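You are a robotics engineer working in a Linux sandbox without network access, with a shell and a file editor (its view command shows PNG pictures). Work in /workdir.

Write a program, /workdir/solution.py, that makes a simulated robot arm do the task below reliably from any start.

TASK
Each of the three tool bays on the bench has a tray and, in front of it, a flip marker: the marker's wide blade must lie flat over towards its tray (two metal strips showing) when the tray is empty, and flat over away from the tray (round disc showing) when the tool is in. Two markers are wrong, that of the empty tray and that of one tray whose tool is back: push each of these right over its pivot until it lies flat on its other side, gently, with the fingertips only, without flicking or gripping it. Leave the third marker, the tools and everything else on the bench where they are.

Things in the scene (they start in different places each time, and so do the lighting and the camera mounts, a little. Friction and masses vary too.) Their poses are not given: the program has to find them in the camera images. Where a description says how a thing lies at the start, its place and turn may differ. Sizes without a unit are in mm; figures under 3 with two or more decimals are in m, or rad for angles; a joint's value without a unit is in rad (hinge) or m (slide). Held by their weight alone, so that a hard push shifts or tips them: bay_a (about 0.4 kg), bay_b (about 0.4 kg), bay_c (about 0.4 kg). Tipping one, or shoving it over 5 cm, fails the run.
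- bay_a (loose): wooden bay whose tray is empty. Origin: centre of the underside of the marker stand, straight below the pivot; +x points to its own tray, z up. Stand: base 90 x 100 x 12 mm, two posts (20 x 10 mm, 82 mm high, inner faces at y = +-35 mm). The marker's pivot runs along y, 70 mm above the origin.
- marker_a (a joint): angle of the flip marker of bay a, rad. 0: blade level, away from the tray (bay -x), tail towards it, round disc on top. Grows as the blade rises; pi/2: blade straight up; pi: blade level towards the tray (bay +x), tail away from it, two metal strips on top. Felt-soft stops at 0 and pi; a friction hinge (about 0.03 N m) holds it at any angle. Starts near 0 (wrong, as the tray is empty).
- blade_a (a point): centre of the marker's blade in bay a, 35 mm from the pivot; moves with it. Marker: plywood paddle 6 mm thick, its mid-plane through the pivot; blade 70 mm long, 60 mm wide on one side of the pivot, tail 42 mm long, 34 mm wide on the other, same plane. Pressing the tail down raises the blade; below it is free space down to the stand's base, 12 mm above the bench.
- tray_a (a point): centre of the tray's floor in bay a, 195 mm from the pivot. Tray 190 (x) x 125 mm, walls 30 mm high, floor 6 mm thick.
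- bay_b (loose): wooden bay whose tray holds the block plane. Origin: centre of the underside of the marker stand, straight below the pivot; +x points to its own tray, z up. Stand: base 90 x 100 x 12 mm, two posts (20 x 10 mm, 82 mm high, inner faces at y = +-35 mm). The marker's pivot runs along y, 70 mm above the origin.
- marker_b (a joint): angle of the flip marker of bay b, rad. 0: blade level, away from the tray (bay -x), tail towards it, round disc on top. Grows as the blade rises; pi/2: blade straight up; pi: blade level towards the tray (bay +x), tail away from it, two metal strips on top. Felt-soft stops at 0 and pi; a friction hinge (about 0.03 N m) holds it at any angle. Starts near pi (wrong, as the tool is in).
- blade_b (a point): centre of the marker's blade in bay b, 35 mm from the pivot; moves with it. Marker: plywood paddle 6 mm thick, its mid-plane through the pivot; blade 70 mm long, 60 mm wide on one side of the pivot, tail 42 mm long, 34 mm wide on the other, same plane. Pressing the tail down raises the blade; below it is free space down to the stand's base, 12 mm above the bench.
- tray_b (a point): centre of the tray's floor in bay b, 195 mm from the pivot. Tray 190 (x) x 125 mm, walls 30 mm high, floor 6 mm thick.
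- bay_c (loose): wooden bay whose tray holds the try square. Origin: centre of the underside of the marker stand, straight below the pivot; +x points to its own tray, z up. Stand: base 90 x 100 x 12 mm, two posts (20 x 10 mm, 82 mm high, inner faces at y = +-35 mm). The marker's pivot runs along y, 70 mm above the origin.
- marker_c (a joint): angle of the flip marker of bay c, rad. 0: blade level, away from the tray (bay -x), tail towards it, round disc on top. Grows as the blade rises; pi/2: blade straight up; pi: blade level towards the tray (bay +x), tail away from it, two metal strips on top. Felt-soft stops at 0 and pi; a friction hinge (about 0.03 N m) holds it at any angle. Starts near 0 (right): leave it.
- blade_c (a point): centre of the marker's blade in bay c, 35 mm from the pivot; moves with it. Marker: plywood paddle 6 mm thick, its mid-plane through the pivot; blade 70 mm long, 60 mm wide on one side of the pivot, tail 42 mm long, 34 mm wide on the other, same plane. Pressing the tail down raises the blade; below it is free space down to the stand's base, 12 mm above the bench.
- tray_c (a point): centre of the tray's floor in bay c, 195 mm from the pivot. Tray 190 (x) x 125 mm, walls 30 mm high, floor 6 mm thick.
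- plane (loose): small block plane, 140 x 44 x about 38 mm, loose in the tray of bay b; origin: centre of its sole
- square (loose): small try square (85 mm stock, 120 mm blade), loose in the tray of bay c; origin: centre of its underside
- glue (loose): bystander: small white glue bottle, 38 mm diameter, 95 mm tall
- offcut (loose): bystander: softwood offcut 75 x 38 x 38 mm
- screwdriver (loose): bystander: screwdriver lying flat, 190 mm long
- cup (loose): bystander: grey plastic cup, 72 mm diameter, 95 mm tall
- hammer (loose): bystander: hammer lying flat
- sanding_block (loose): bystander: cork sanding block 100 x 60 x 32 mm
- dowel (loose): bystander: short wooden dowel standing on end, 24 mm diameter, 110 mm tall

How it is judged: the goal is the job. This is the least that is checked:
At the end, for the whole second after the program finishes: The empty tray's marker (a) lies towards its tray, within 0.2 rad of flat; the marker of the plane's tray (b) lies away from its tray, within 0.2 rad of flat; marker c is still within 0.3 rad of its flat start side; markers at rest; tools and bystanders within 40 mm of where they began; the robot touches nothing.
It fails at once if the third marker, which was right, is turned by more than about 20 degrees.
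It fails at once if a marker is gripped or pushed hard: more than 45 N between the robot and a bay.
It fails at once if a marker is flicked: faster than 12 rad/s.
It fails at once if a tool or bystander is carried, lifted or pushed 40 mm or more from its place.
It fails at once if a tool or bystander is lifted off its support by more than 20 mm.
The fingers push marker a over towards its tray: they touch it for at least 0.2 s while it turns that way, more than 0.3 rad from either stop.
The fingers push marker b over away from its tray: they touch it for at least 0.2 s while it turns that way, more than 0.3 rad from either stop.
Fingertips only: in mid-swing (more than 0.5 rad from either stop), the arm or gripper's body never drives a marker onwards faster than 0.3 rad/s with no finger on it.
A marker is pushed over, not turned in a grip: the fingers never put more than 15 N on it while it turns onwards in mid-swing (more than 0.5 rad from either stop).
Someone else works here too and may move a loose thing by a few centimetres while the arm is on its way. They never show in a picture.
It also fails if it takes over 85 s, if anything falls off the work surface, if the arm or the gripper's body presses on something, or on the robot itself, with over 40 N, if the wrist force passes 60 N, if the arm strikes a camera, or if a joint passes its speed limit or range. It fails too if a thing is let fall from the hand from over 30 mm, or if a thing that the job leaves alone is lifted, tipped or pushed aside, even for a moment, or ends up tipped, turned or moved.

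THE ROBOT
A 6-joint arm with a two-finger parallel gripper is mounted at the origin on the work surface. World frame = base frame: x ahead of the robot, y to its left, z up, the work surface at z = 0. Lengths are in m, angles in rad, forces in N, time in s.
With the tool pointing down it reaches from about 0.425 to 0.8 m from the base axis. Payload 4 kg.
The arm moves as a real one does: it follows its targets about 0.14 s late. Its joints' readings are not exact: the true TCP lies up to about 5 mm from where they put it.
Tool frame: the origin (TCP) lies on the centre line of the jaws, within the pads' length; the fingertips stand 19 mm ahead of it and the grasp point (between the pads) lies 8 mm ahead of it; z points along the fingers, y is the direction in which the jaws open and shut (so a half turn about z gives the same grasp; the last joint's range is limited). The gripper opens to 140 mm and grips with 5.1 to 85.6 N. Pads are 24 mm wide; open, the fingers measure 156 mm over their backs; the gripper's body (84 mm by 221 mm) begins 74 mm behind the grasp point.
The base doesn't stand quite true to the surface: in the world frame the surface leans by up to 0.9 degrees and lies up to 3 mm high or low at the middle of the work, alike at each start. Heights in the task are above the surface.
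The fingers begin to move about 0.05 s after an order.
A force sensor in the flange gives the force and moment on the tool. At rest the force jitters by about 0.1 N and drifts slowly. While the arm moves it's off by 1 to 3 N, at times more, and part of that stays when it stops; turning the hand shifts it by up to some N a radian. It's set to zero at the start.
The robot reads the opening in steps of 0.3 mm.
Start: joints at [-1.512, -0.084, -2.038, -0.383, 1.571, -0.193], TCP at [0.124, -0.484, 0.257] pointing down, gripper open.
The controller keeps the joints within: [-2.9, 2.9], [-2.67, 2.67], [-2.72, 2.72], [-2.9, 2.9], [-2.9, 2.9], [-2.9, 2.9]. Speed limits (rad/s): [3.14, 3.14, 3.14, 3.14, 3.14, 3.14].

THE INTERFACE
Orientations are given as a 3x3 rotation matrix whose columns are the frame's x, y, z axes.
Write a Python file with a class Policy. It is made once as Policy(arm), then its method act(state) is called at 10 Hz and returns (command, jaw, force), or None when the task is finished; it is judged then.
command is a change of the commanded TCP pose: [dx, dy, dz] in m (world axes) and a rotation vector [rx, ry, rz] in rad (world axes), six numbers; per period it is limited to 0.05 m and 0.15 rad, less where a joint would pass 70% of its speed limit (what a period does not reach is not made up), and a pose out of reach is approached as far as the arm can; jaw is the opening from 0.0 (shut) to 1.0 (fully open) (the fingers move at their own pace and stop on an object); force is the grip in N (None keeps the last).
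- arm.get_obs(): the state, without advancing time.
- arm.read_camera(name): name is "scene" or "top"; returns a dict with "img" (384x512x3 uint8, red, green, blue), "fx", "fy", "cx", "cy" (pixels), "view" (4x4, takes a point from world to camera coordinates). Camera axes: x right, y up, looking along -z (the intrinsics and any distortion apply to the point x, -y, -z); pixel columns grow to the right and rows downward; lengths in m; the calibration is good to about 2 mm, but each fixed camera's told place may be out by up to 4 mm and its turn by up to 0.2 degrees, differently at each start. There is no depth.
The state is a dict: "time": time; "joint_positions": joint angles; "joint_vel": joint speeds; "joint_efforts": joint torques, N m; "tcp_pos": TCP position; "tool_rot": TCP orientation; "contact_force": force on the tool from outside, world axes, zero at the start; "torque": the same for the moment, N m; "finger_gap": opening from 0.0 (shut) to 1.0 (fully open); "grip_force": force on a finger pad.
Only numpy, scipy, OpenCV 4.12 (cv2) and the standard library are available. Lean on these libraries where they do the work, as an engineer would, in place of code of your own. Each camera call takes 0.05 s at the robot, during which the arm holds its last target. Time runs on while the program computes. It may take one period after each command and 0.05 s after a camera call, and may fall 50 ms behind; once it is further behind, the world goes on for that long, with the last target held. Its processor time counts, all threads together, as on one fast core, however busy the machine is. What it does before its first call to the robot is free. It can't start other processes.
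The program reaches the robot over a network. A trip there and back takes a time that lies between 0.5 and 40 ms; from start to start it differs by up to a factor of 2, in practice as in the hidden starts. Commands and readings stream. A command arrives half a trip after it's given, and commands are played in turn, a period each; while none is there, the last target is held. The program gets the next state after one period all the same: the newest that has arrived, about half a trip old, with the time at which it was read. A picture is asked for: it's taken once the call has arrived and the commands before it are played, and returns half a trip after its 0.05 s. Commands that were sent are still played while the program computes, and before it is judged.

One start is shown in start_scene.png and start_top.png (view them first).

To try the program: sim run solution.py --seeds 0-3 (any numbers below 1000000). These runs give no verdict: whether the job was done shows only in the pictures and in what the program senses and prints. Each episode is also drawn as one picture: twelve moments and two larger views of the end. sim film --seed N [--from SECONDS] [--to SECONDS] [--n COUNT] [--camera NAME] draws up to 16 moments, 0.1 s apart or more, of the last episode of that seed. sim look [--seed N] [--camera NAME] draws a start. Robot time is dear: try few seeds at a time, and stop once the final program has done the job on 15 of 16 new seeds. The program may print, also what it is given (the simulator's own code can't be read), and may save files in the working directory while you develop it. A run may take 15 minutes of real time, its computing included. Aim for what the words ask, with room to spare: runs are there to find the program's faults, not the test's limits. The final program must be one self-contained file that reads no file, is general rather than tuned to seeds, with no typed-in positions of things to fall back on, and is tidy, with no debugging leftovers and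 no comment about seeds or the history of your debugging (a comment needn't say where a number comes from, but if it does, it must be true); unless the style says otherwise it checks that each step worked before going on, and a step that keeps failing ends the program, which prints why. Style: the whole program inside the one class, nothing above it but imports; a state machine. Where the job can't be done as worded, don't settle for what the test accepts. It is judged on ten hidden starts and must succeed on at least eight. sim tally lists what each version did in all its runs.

View /workdir/start_scene.png

View /workdir/start_top.png

```bash
cd /workdir; ls -la; sim --help; sim run --help; sim look --help; sim film --help; python3 -c "import numpy,scipy,cv2;print(numpy.__version__,scipy.__version__,cv2.__version__)"; nproc
```

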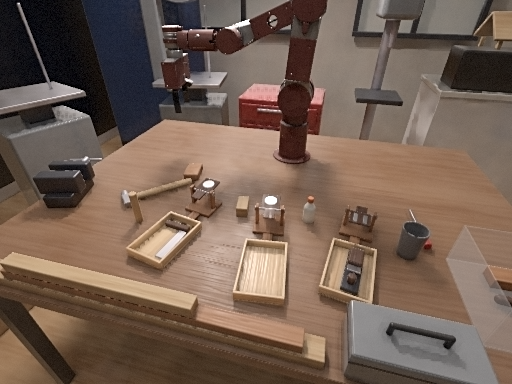

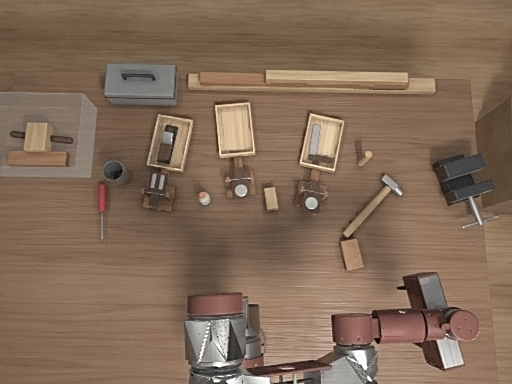

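```text
total 572
drwxr-xr-x  3 agent agent   4096 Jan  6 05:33 .
drwxr-xr-x 23 root  root    4096 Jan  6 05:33 ..
drwxr-xr-x  2 agent agent   4096 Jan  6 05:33 pics
-rw-r--r--  1 agent agent 294398 Jan  1  1970 start_scene.png
-rw-r--r--  1 agent agent 276427 Jan  1  1970 start_top.png
usage: sim [-h] {run,look,film,tally} ...

positional arguments:
  {run,look,film,tally}

options:
  -h, --help            show this help message and exit
usage: sim run [-h] [--seeds SEEDS] [--film] program

positional arguments:
  program

options:
  -h, --help     show this help message and exit
  --seeds SEEDS
  --film
usage: sim look [-h] [--seed SEED] [--camera CAMERA]

options:
  -h, --help       show this help message and exit
  --seed SEED
  --camera CAMERA
usage: sim film [-h] [--seed SEED] [--from START] [--to STOP] [--n N]
                [--camera CAMERA]

options:
  -h, --help       show this help message and exit
  --seed SEED
  --from START
  --to STOP
  --n N
  --camera CAMERA
2.3.5 1.16.1 4.12.0
4
```

```bash
cd /workdir; sim look --seed 1; sim look --seed 2 --camera top; ls -la pics; cat > grab.py <<'E'
import numpy as np, pickle, time
class Policy:
    def __init__(s, arm): s.arm=arm
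    def act(s, st):
        d={n:s.arm.read_camera(n) for n in ('scene','top')}
        d['st']=st
        pickle.dump(d,open('/workdir/data/g_%d.pkl'%int(time.time()*1000),'wb'))
        for n in ('scene','top'): print({k:v for k,v in d[n].items() if k!='img'})
        print(st)
        return None
E
mkdir -p data; sim run grab.py --seeds 0-1; ls data; sim tally
```

```text
picture: /workdir/pics/look_1.png
picture: /workdir/pics/look_2.png
total 560
drwxr-xr-x 2 agent agent   4096 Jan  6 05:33 .
drwxr-xr-x 3 agent agent   4096 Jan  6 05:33 ..
-rw-r--r-- 1 agent agent 283152 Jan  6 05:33 look_1.png
-rw-r--r-- 1 agent agent 278383 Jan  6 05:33 look_2.png
seed 0: ran (1.46 s)
  peaks (forces smoothed over 0.04 s; joint_speed as a share of its limit): {'wrist_N': 0.44, 'joint_speed': 0.0}
  printed:
    {'fx': 278.98047925620705, 'fy': 278.98047925620705, 'cx': 257.42410427667073, 'cy': 191.68831831704426, 'view': array([[-0.20270715,  0.97923191,  0.00383077,  0.12366246],
           [-0.58377422, -0.1239839 ,  0.8023937 ,  0.21437855],
           [ 0.78620447,  0.16041464,  0.59678277, -1.35364951],
           [ 0.        ,  0.        ,  0.        ,  1.        ]])}
    {'fx': 421.6483656211272, 'fy': 421.6483656211272, 'cx': 254.6171461889151, 'cy': 193.479624780016, 'view': array([[-0.02101623, -0.99977789,  0.00157479, -0.0351578 ],
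           [ 0.97998456, -0.02028822,  0.19803698, -0.48447877],
           [-0.19796105,  0.00570526,  0.98019328, -1.38199447],
           [ 0.        ,  0.        ,  0.        ,  1.        ]])}
    {'time': 0.0, 'joint_positions': array([-1.51254565, -0.07922658, -2.04714515, -0.37867269,  1.57080069,
           -0.19252895]), 'joint_vel': array([-0.00069763, -0.00243554,  0.00362935, -0.00338012, -0.0015241 ,
           -0.00032316]), 'joint_efforts': array([ 2.10166016e-01, -2.37096447e+01,  2.58302283e+01, -6.05472750e+00,
            6.27416602e-03,  2.88581788e-03]), 'tcp_pos': array([ 0.12379679, -0.47967804,  0.24946431]), 'tool_rot': array([[ 0.24814955, -0.96872115, -0.00106967],
           [-0.9685525 , -0.24812668,  0.01841747],
           [-0.01810681, -0.00353425, -0.99982981]]), 'contact_force': array([0., 0., 0.]), 'torque': array([-2.83423899e-05, -3.98786480e-04,  2.41230089e-04]), 'grip_force': 0.0, 'finger_gap': 1.000498362523138}
seed 1: ran (1.44 s)
  peaks (forces smoothed over 0.04 s; joint_speed as a share of its limit): {'wrist_N': 0.44, 'joint_speed': 0.0}
  printed:
    {'fx': 278.98047925620705, 'fy': 278.98047925620705, 'cx': 257.42410427667073, 'cy': 191.68831831704426, 'view': array([[-0.16297803,  0.98662348,  0.00350153,  0.09922996],
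           [-0.56715661, -0.0965901 ,  0.81792648,  0.20829136],
           [ 0.80732369,  0.13131814,  0.57531209, -1.34054011],
           [ 0.        ,  0.        ,  0.        ,  1.        ]])}
    {'fx': 421.6483656211272, 'fy': 421.6483656211272, 'cx': 254.6171461889151, 'cy': 193.479624780016, 'view': array([[-0.03724289, -0.99930095, -0.0032532 , -0.01582036],
           [ 0.97845778, -0.03712721,  0.20308111, -0.48108613],
           [-0.20305993,  0.00438021,  0.97915651, -1.4056485 ],
           [ 0.        ,  0.        ,  0.        ,  1.        ]])}
    {'time': 0.0, 'joint_positions': array([-1.51253269, -0.0792147 , -2.04716323, -0.37868559,  1.57080435,
           -0.19249466]), 'joint_vel': array([-0.00134466, -0.00197943,  0.00376735, -0.00302965,  0.00027638,
            0.00049325]), 'joint_efforts': array([ 2.11654814e-01, -2.37186475e+01,  2.58336263e+01, -6.05370793e+00,
            1.38607486e-02,  6.53296545e-03]), 'tcp_pos': array([ 0.12380366, -0.47967231,  0.24945216]), 'tool_rot': array([[ 0.24812887, -0.96872645, -0.00106725],
           [-0.9685575 , -0.2481059 ,  0.01843469],
           [-0.01812297, -0.00354049, -0.9998295 ]]), 'contact_force': array([0., 0., 0.]), 'torque': array([0.00462216, 0.00308126, 0.00174168]), 'grip_force': 0.0, 'finger_gap': 1.000498362523138}
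2 run
g_1799213619657.pkl
g_1799213620685.pkl
version 1, grab.py: 2 runs, on seeds 0-1; peak wrist force 0 N, highest fall 0 mm, largest shift of a thing to be left alone 0 mm
The program as it stands hasn't run.
```

```bash
cd /workdir; cat > v.py <<'E'
import pickle,glob,cv2,numpy as np
for i,f in enumerate(sorted(glob.glob('data/g_*'))):
    d=pickle.load(open(f,'rb'))
    t=d['top']['img'][60:280,80:420,::-1]; s=d['scene']['img'][140:340,90:430,::-1]
    cv2.imwrite('pics/z%d.png'%i,np.vstack([cv2.resize(x,None,fx=4,fy=4,interpolation=cv2.INTER_CUBIC) for x in (t,s)]))
    for n in('top','scene'):
        V=d[n]['view'];print(np.linalg.inv(V)[:3,3])
E
python3 v.py; for s in 2 3 4 5 6 7 8 9; do sim look --seed $s --camera top >/dev/null; cp pics/look_$s.png pics/top_$s.png; sim look --seed $s --camera scene > /dev/null;  cp pics/look_$s.png pics/scene_$s.png; done
python3 -c "
import cv2,numpy as np
for n in('top','scene'):
    im=[cv2.imread('pics/%s_%d.png'%(n,s)) for s in range(2,10)]
    print(im[0].shape)
    cv2.imwrite('pics/all_%s.png'%n,np.vstack([np.hstack(im[i:i+3]) for i in (0,3)]))
"
```

View /workdir/pics/z0.png

View /workdir/pics/all_top.png

View /workdir/pics/all_scene.png

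```text
[ 0.18470239 -0.02751364  1.47399792]
[1.21655591 0.09825351 0.60051446]
[ 0.20046176 -0.03709456  1.45062178]
[1.21446124 0.12263046 0.63534499]
(384, 512, 3)
(384, 512, 3)
```

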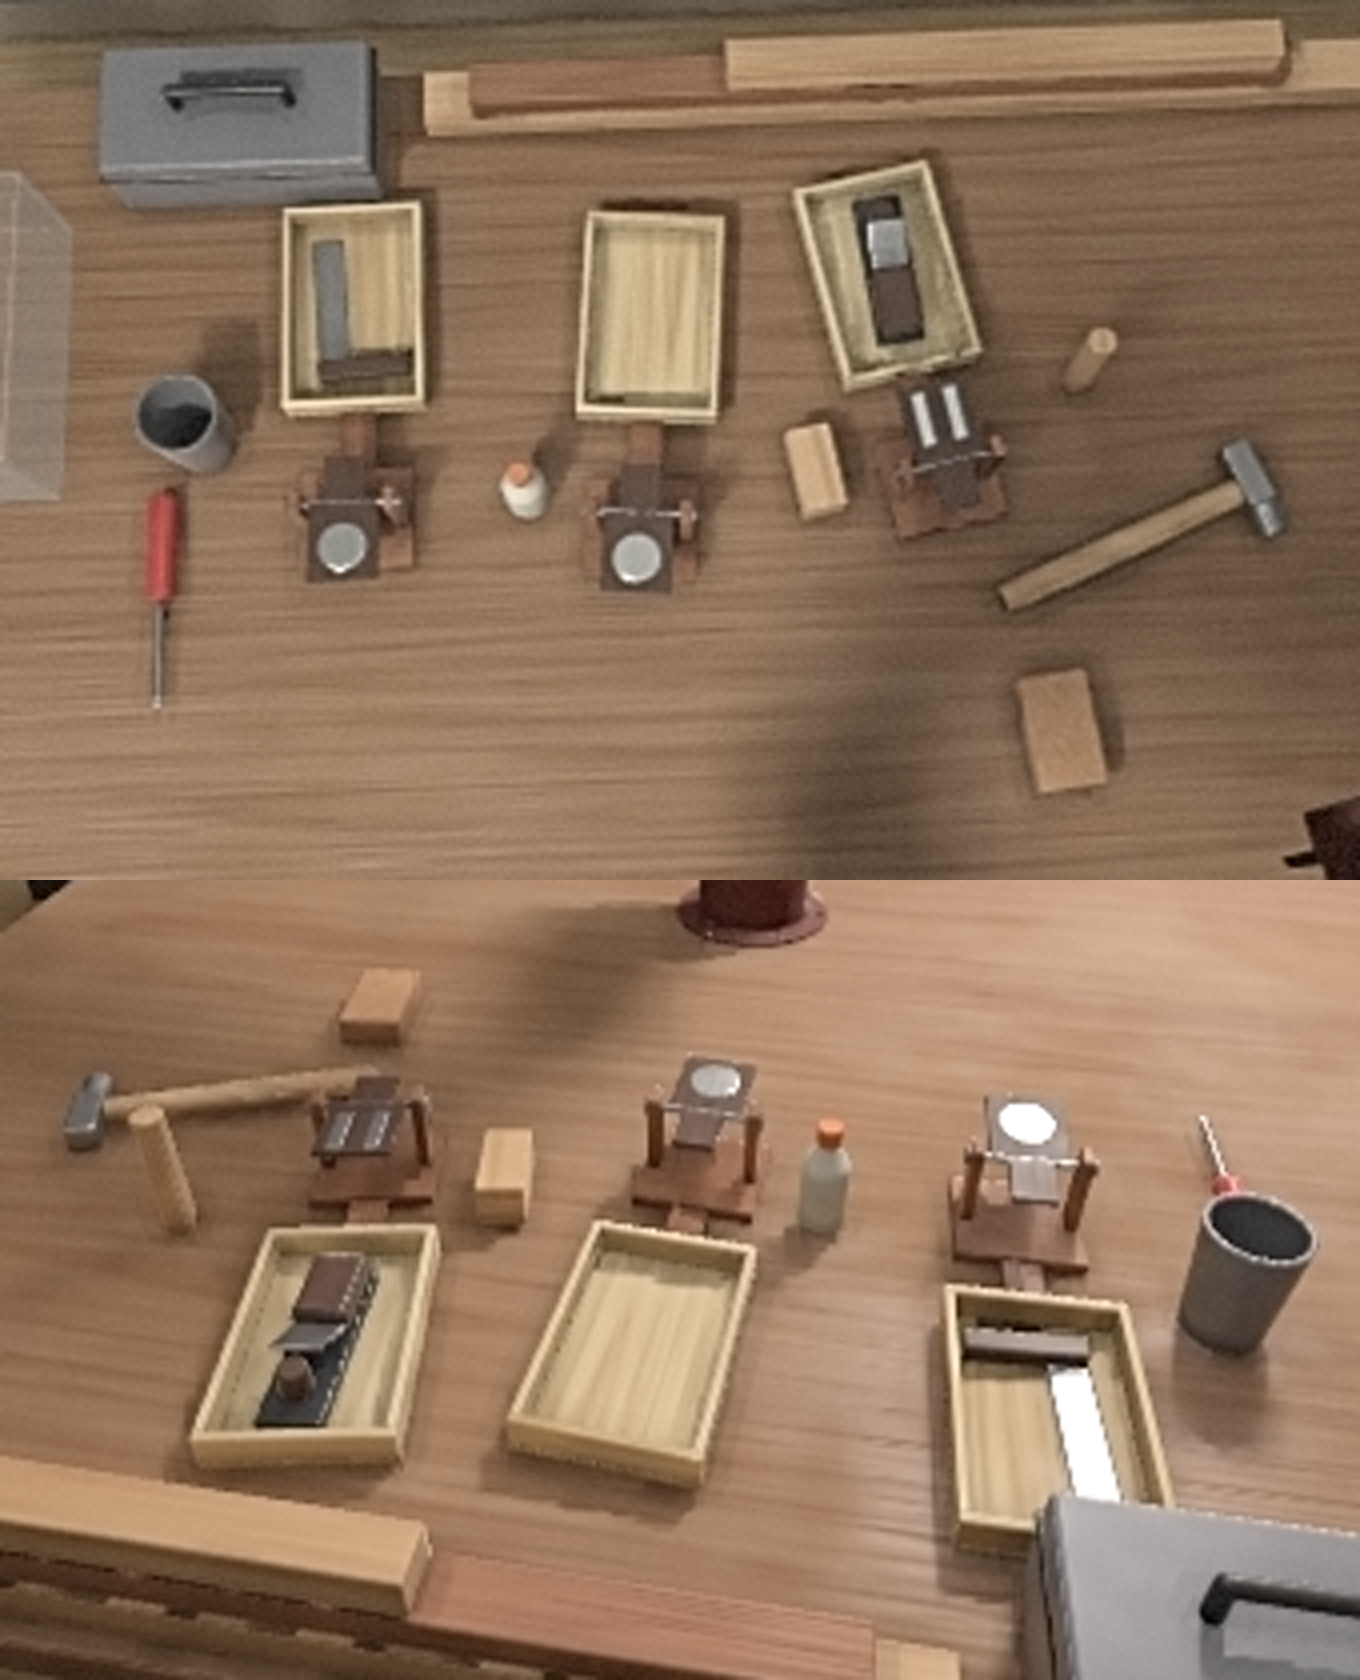

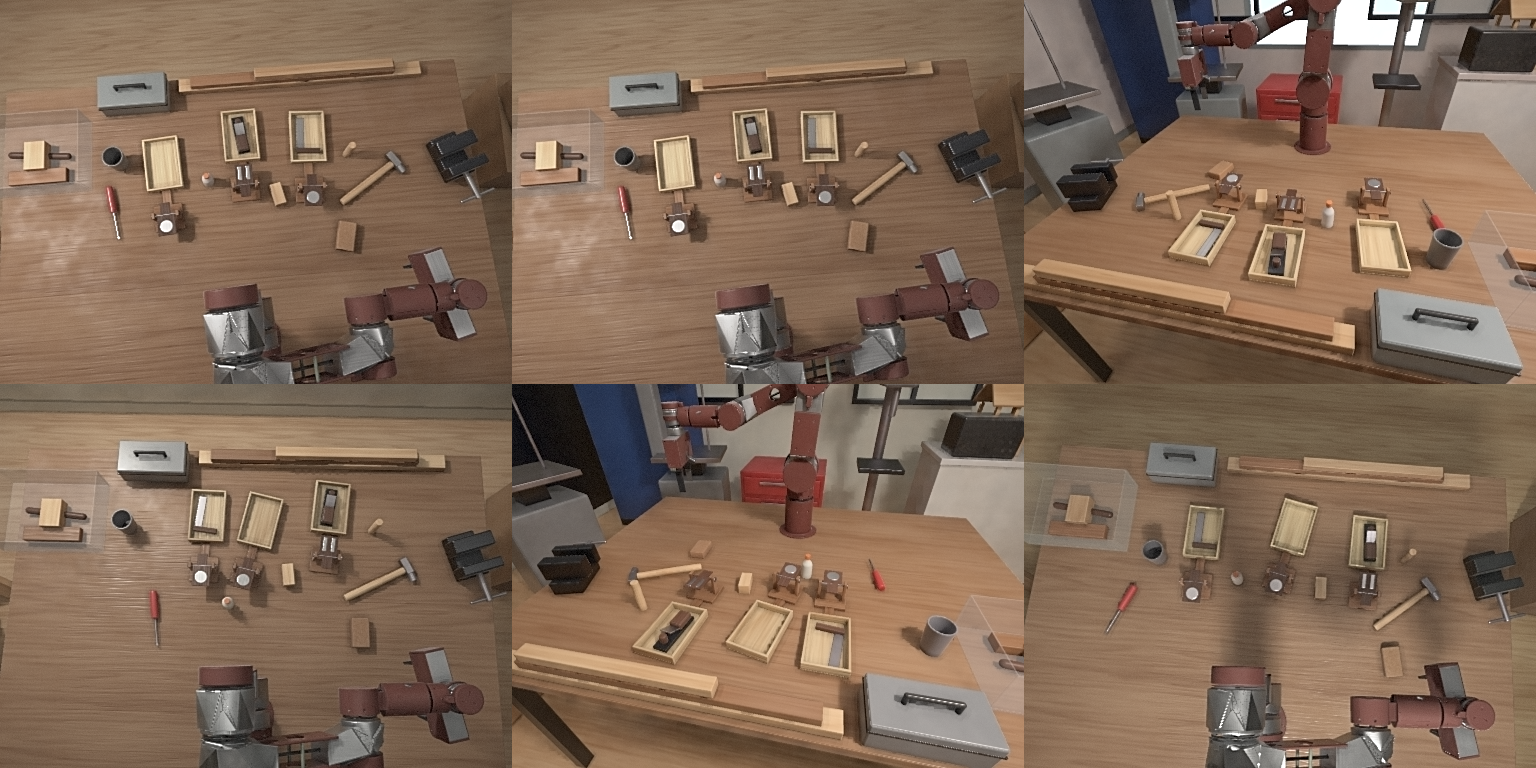

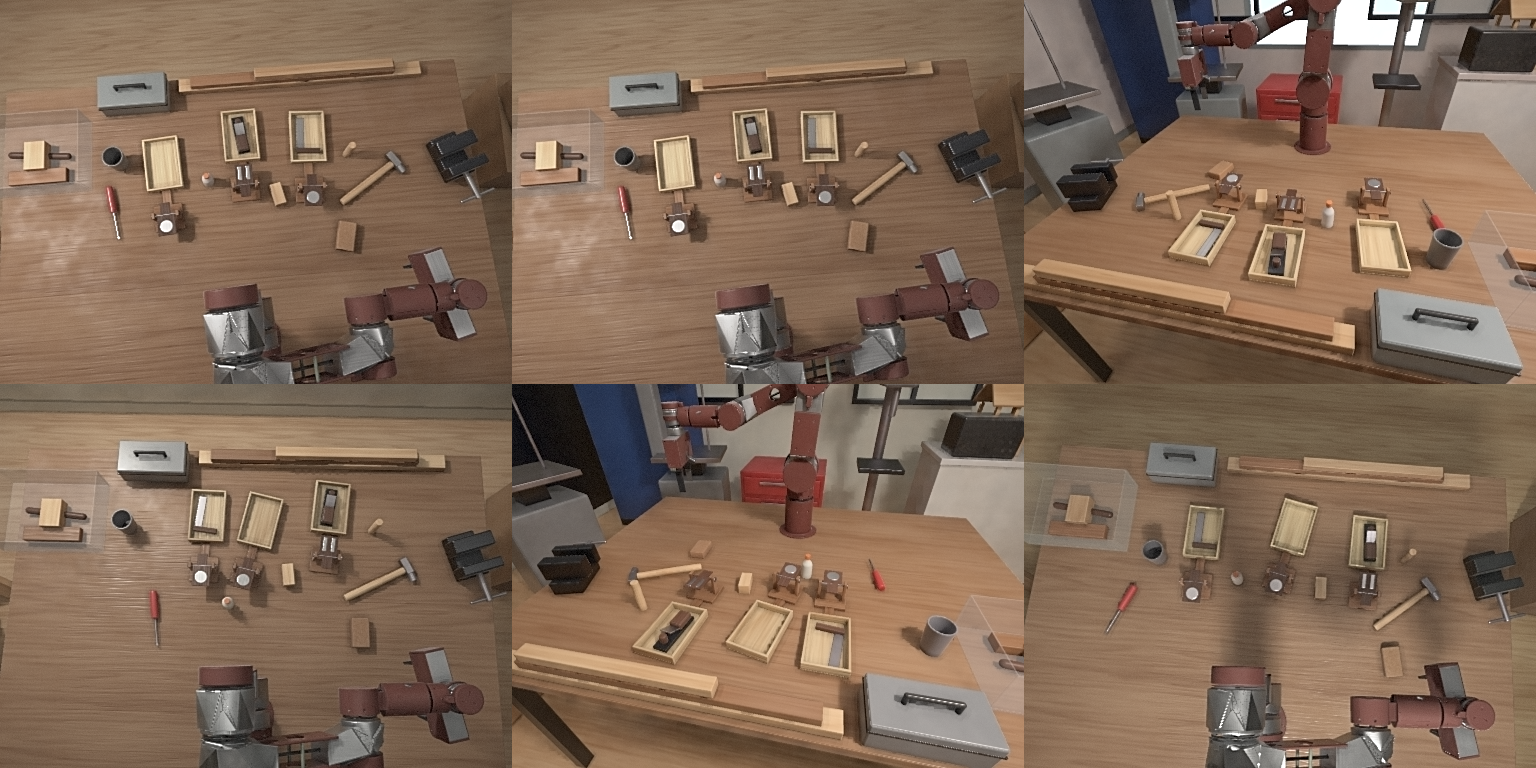

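```bash
cd /workdir; cat > explore.py <<'E'
import numpy as np, pickle, time
from scipy.spatial.transform import Rotation as Ro
class Policy:
    def __init__(s, arm): s.arm=arm; s.log=[]; s.pics=[]; s.g=s.run()
    def act(s, st):
        s.st=st
        c=next(s.g,None)
        s.log.append((st,c))
        if c is None:
            pickle.dump((s.log,s.pics),open('/workdir/data/explore.pkl','wb')); return None
        return c,0.0,10
    def snap(s):
        s.pics.append(dict({n:s.arm.read_camera(n) for n in ('scene','top')},st=s.st))
    def go(s,p,yaw,T):
        R=Ro.from_euler('z',yaw).as_matrix()@np.diag([1,-1,-1.])
        d=np.r_[np.array(p)-s.st['tcp_pos'],Ro.from_matrix(R@s.st['tool_rot'].T).as_rotvec()]
        n=int(T*10); t=np.linspace(0,1,n+1); w=np.diff(t*t*(3-2*t))
        for k in w: yield d*k
        for k in range(6): yield np.zeros(6)
        print(np.round(s.st['time'],2),p,np.round(s.st['tcp_pos'],4),np.round(s.st['joint_positions'],2),np.round(s.st['contact_force'],2))
    def run(s):
        s.snap()
        for k in range(5): yield np.zeros(6)
        yield from s.go([.45,-.3,.28],-.5,2)
        yield from s.go([.78,.05,.3],0,2.5); s.snap()
        yield from s.go([.78,.05,.3],1.4,1.5); s.snap()
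        yield from s.go([.5,0,.2],0,2); s.snap()
        yield from s.go([.5,0,.17],0,2)
        yield from s.go([.40,0,.17],0,2); s.snap()
E
sim run explore.py --seeds 2; sim run grab.py --seeds 3-12 | grep seed; ls data pics
```

```text
seed 2: ran (18.22 s)
  peaks (forces smoothed over 0.04 s; joint_speed as a share of its limit): {'wrist_N': 0.99, 'joint_speed': 0.44}
  printed:
    3.25 [0.45, -0.3, 0.28] [ 0.4501 -0.3049  0.2882] [-0.77  0.01 -1.85 -0.32  1.57 -0.27] [-0.19  0.54 -0.37]
    6.35 [0.78, 0.05, 0.3] [0.7801 0.0503 0.2996] [-0.06  0.85 -0.61  0.1   1.57 -0.06] [-0.17  1.28 -0.41]
    8.62 [0.78, 0.05, 0.3] [0.78   0.0499 0.3004] [-0.06  0.85 -0.61  0.1   1.57 -1.46] [-2.    1.27 -0.56]
    11.38 [0.5, 0, 0.2] [0.5002 0.     0.2004] [-0.19  0.01 -2.15 -0.6   1.57 -0.19] [-0.12  1.03  0.06]
    14.14 [0.5, 0, 0.17] [ 0.4999 -0.      0.1697] [-0.19  0.09 -2.2  -0.71  1.57 -0.19] [-0.17  1.49  0.14]
    16.74 [0.4, 0, 0.17] [ 0.4    -0.      0.1699] [-0.24 -0.27 -2.51 -0.67  1.57 -0.24] [ 0.43  1.19 -0.24]
seed 2 drawn, picture: /workdir/pics/film_3_2.png
1 run
seed 3: ran (1.44 s)
seed 4: ran (1.43 s)
seed 5: ran (1.46 s)
seed 6: ran (1.47 s)
seed 7: ran (1.46 s)
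seed 8: ran (1.43 s)
seed 9: ran (1.45 s)
seed 10: ran (1.44 s)
seed 11: ran (1.44 s)
seed 12: ran (1.45 s)
data:
explore.pkl
g_1799213619657.pkl
g_1799213620685.pkl
g_1799213754895.pkl
g_1799213754912.pkl
g_1799213754933.pkl
g_1799213754935.pkl
g_1799213757258.pkl
g_1799213757269.pkl
g_1799213757272.pkl
g_1799213758535.pkl
g_1799213759908.pkl
g_1799213759916.pkl

pics:
all_scene.png
all_top.png
film_3_2.png
look_1.png
look_10.png
look_11.png
look_12.png
look_13.png
look_14.png
look_15.png
look_16.png
look_17.png
look_18.png
look_2.png
look_3.png
look_4.png
look_5.png
look_6.png
look_7.png
look_8.png
look_9.png
scene_2.png
scene_3.png
scene_4.png
scene_5.png
scene_6.png
scene_7.png
scene_8.png
scene_9.png
top_2.png
top_3.png
top_4.png
top_5.png
top_6.png
top_7.png
top_8.png
top_9.png
z0.png
z1.png
```

```bash
cd /workdir; cat > v2.py <<'E'
import pickle,glob,cv2,numpy as np
np.set_printoptions(precision=4,suppress=True,linewidth=200)
log,pics=pickle.load(open('data/explore.pkl','rb'))
cum=np.array([0.124,-.484,.257])
for st,c in log[:60]:
    print(round(st['time'],2),st['tcp_pos'],st['tcp_pos']-cum,st['contact_force'],round(st['finger_gap'],2))
    cum=cum+c[:3]
def proj(c,P):
    q=c['view'][:3,:3]@P+c['view'][:3,3]; return np.array([c['cx']+c['fx']*q[0]/-q[2],c['cy']-c['fy']*q[1]/-q[2]])
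out=[]
for p in pics[1:]:
    c=p['scene'];st=p['st']
    tip=st['tcp_pos']+st['tool_rot'][:,2]*.019
    u=proj(c,tip);x0,y0=int(u[0]-70),int(max(u[1]-90,0))
    im=cv2.resize(c['img'][y0:y0+140,x0:x0+140,::-1],None,fx=5,fy=5,interpolation=cv2.INTER_CUBIC)
    for k in(0,.085):
      u=proj(c,tip-st['tool_rot'][:,2]*k)
      cv2.circle(im,tuple(((u-[x0,y0]+.5)*5).astype(int).tolist()),2,(0,255,0),-1)
    out.append(im)
cv2.imwrite('pics/a.png',np.vstack([np.hstack(out[:2]),np.hstack(out[2:])]))
cv2.imwrite('pics/b.png',np.vstack([np.hstack([p[n]['img'][...,::-1] for p in pics[2:]]) for n in('top','scene')]))
E
python3 v2.py
```

View /workdir/pics/a.png

View /workdir/pics/b.png

View /workdir/pics/film_3_2.png

```text
0.0 [ 0.1238 -0.4797  0.2495] [-0.0002  0.0043 -0.0075] [0. 0. 0.] 1.0
0.25 [ 0.1238 -0.4796  0.2493] [-0.0002  0.0044 -0.0077] [ 0.1092 -0.3099 -0.3982] 0.99
0.35 [ 0.1238 -0.4797  0.2494] [-0.0002  0.0043 -0.0076] [ 0.093  -0.391  -0.2407] 0.88
0.45 [ 0.1238 -0.4796  0.2493] [-0.0002  0.0044 -0.0077] [ 0.1227  0.0253 -0.5307] 0.72
0.55 [ 0.1238 -0.4796  0.2494] [-0.0002  0.0044 -0.0076] [ 0.0707 -0.1845 -0.0252] 0.57
0.65 [ 0.1238 -0.4796  0.2493] [-0.0002  0.0044 -0.0077] [ 0.1154 -0.1384 -0.2602] 0.41
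0.75 [ 0.1238 -0.4796  0.2493] [-0.0026  0.0031 -0.0079] [ 0.1813 -0.1481 -0.3953] 0.25
0.85 [ 0.1246 -0.4794  0.2499] [-0.0085 -0.0004 -0.008 ] [-0.6266 -0.2376 -0.8863] 0.09
0.95 [ 0.1291 -0.4787  0.2533] [-0.0147 -0.0056 -0.0056] [-0.8295 -0.2165 -0.1482] 0.01
1.05 [ 0.1376 -0.4762  0.2574] [-0.0203 -0.0109 -0.0028] [-0.5737 -0.9113  0.2797] 0.0
1.15 [ 0.1499 -0.4699  0.2593] [-0.0251 -0.014  -0.0025] [-0.8863 -0.8289  0.4791] 0.0
1.25 [ 0.1652 -0.4616  0.2608] [-0.0293 -0.0164 -0.0028] [-0.6031 -0.4354 -0.7079] 0.0
1.35 [ 0.1831 -0.4518  0.2626] [-0.0328 -0.0184 -0.003 ] [-1.1783 -0.3442 -1.0449] 0.0
1.45 [ 0.2033 -0.4407  0.2646] [-0.0355 -0.02   -0.0032] [-0.4574  0.0042 -1.0727] 0.0
1.55 [ 0.2252 -0.4287  0.2666] [-0.0375 -0.0211 -0.0034] [-0.1566  0.1121 -0.4891] 0.0
1.65 [ 0.2482 -0.4154  0.268 ] [-0.0389 -0.0212 -0.0044] [-0.531   0.2948 -0.6054] 0.0
1.75 [ 0.2722 -0.4022  0.2709] [-0.0393 -0.0215 -0.0037] [-0.2728 -0.5592 -0.5651] 0.0
1.85 [ 0.2964 -0.389   0.2736] [-0.039  -0.0214 -0.0033] [-0.0985  0.3796 -0.6354] 0.0
1.95 [ 0.3205 -0.3756  0.2757] [-0.0379 -0.0206 -0.0033] [-1.1817  0.5211 -0.4699] 0.0
2.05 [ 0.3438 -0.3626  0.2779] [-0.0359 -0.0194 -0.0032] [ 0.128  -0.1503 -0.1479] 0.0
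2.15 [ 0.3661 -0.3502  0.2799] [-0.0332 -0.0178 -0.003 ] [-0.2503  0.2567 -0.484 ] 0.0
2.25 [ 0.3867 -0.3388  0.2817] [-0.0296 -0.0157 -0.0028] [-0.7421  0.2814 -0.0776] 0.0
2.35 [ 0.4052 -0.3284  0.2833] [-0.0252 -0.0131 -0.0025] [ 0.2668  1.1748 -0.1958] 0.0
2.45 [ 0.4211 -0.3195  0.2847] [-0.02   -0.0101 -0.0021] [-0.0116  0.8663 -0.4194] 0.0
2.55 [ 0.4339 -0.3125  0.2858] [-0.014  -0.0068 -0.0016] [-0.1715  0.8747 -0.12  ] 0.0
2.65 [ 0.443  -0.3079  0.2869] [-0.0072 -0.0035 -0.0007] [ 0.4465  1.114  -0.4137] 0.0
2.75 [ 0.448  -0.3055  0.2875] [-0.0022 -0.0011 -0.0001] [ 0.554   1.3844 -0.4289] 0.0
2.85 [ 0.4496 -0.3049  0.2878] [-0.0006 -0.0005  0.0001] [-0.2339  0.9805 -0.4004] 0.0
2.95 [ 0.4499 -0.305   0.288 ] [-0.0004 -0.0006  0.0003] [-0.3869  0.5557 -0.331 ] 0.0
3.05 [ 0.45   -0.305   0.2881] [-0.0003 -0.0006  0.0005] [-0.2735  0.6745 -0.3821] 0.0
3.15 [ 0.45   -0.305   0.2881] [-0.0002 -0.0006  0.0005] [ 0.0497  0.7625 -0.443 ] 0.0
3.25 [ 0.4501 -0.3049  0.2882] [-0.0001 -0.0005  0.0005] [-0.1898  0.5365 -0.3746] 0.0
3.35 [ 0.4502 -0.3049  0.2882] [-0.0016 -0.0021  0.0004] [-0.1407  0.4346 -0.3011] 0.0
3.45 [ 0.451  -0.304   0.2882] [-0.0052 -0.0061  0.0003] [-0.7136  0.4608 -0.4021] 0.0
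3.55 [ 0.4539 -0.301   0.2883] [-0.0095 -0.0107  0.0001] [-0.4004  0.304  -0.1336] 0.0
3.65 [ 0.4595 -0.295   0.2885] [-0.0134 -0.015   0.    ] [-0.6585 -0.1379 -0.4429] 0.0
3.75 [ 0.4676 -0.2863  0.2888] [-0.017  -0.0189 -0.0001] [-1.0682  0.5263  0.3135] 0.0
3.85 [ 0.478  -0.2752  0.2891] [-0.0201 -0.0223 -0.0003] [-0.7452  0.4353  0.7319] 0.0
3.95 [ 0.4904 -0.2619  0.2896] [-0.0229 -0.0254 -0.0004] [-0.1284  0.6466  0.0667] 0.0
4.05 [ 0.5046 -0.2467  0.29  ] [-0.0254 -0.028  -0.0005] [ 0.6333 -0.1331 -0.7555] 0.0
4.15 [ 0.5202 -0.2298  0.2905] [-0.0275 -0.0303 -0.0007] [-1.3092  0.6217 -0.2648] 0.0
4.25 [ 0.5372 -0.2115  0.291 ] [-0.0291 -0.0321 -0.0008] [-0.0174  0.7255 -0.3006] 0.0
4.35 [ 0.5553 -0.1921  0.2915] [-0.0304 -0.0334 -0.001 ] [-0.8833  0.7814 -0.6515] 0.0
4.45 [ 0.5741 -0.1719  0.292 ] [-0.0312 -0.0343 -0.0012] [-0.3116  1.4534 -0.375 ] 0.0
4.55 [ 0.5934 -0.151   0.2925] [-0.0316 -0.0347 -0.0014] [-0.408   1.0689 -0.5212] 0.0
4.65 [ 0.613  -0.1298  0.293 ] [-0.0317 -0.0346 -0.0017] [-0.3233  0.1911  0.3095] 0.0
4.75 [ 0.6327 -0.1085  0.2934] [-0.0313 -0.0341 -0.002 ] [-0.1349  0.8755 -0.2581] 0.0
4.85 [ 0.6522 -0.0875  0.2938] [-0.0305 -0.0332 -0.0022] [-0.1044  1.4891 -0.8062] 0.0
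4.95 [ 0.6711 -0.067   0.2941] [-0.0292 -0.0317 -0.0026] [-0.372   1.1373 -0.8557] 0.0
5.05 [ 0.6894 -0.0472  0.2944] [-0.0276 -0.0299 -0.0029] [-1.0002  1.1063 -0.5449] 0.0
5.15 [ 0.7066 -0.0285  0.2946] [-0.0256 -0.0275 -0.0032] [-0.721   0.5926 -0.5456] 0.0
5.25 [ 0.7227 -0.0112  0.2948] [-0.0231 -0.0248 -0.0035] [ 0.286   1.5497 -0.2873] 0.0
5.35 [0.7372 0.0047 0.2948] [-0.0203 -0.0215 -0.0039] [-0.4694  1.5694 -0.4252] 0.0
5.45 [0.75   0.0187 0.2949] [-0.017  -0.0177 -0.0042] [-0.2608  1.0041 -0.5242] 0.0
5.55 [0.7608 0.0305 0.2948] [-0.0133 -0.0135 -0.0045] [-0.4897  1.3559 -0.091 ] 0.0
5.65 [0.7693 0.0399 0.2947] [-0.0093 -0.0089 -0.0047] [-0.1379  1.765  -0.5245] 0.0
5.75 [0.7753 0.0467 0.2945] [-0.0048 -0.0039 -0.005 ] [ 0.039   1.1494 -0.2291] 0.0
5.85 [0.7786 0.0504 0.2943] [-0.0015 -0.0001 -0.0052] [-0.2687  1.154  -0.1804] 0.0
5.95 [0.7796 0.0511 0.2953] [-0.0005  0.0006 -0.0042] [-0.6344  1.5635 -0.9178] 0.0
6.05 [0.7802 0.0506 0.2979] [ 0.0001  0.0001 -0.0017] [-0.7388  1.2592  0.2796] 0.0
```

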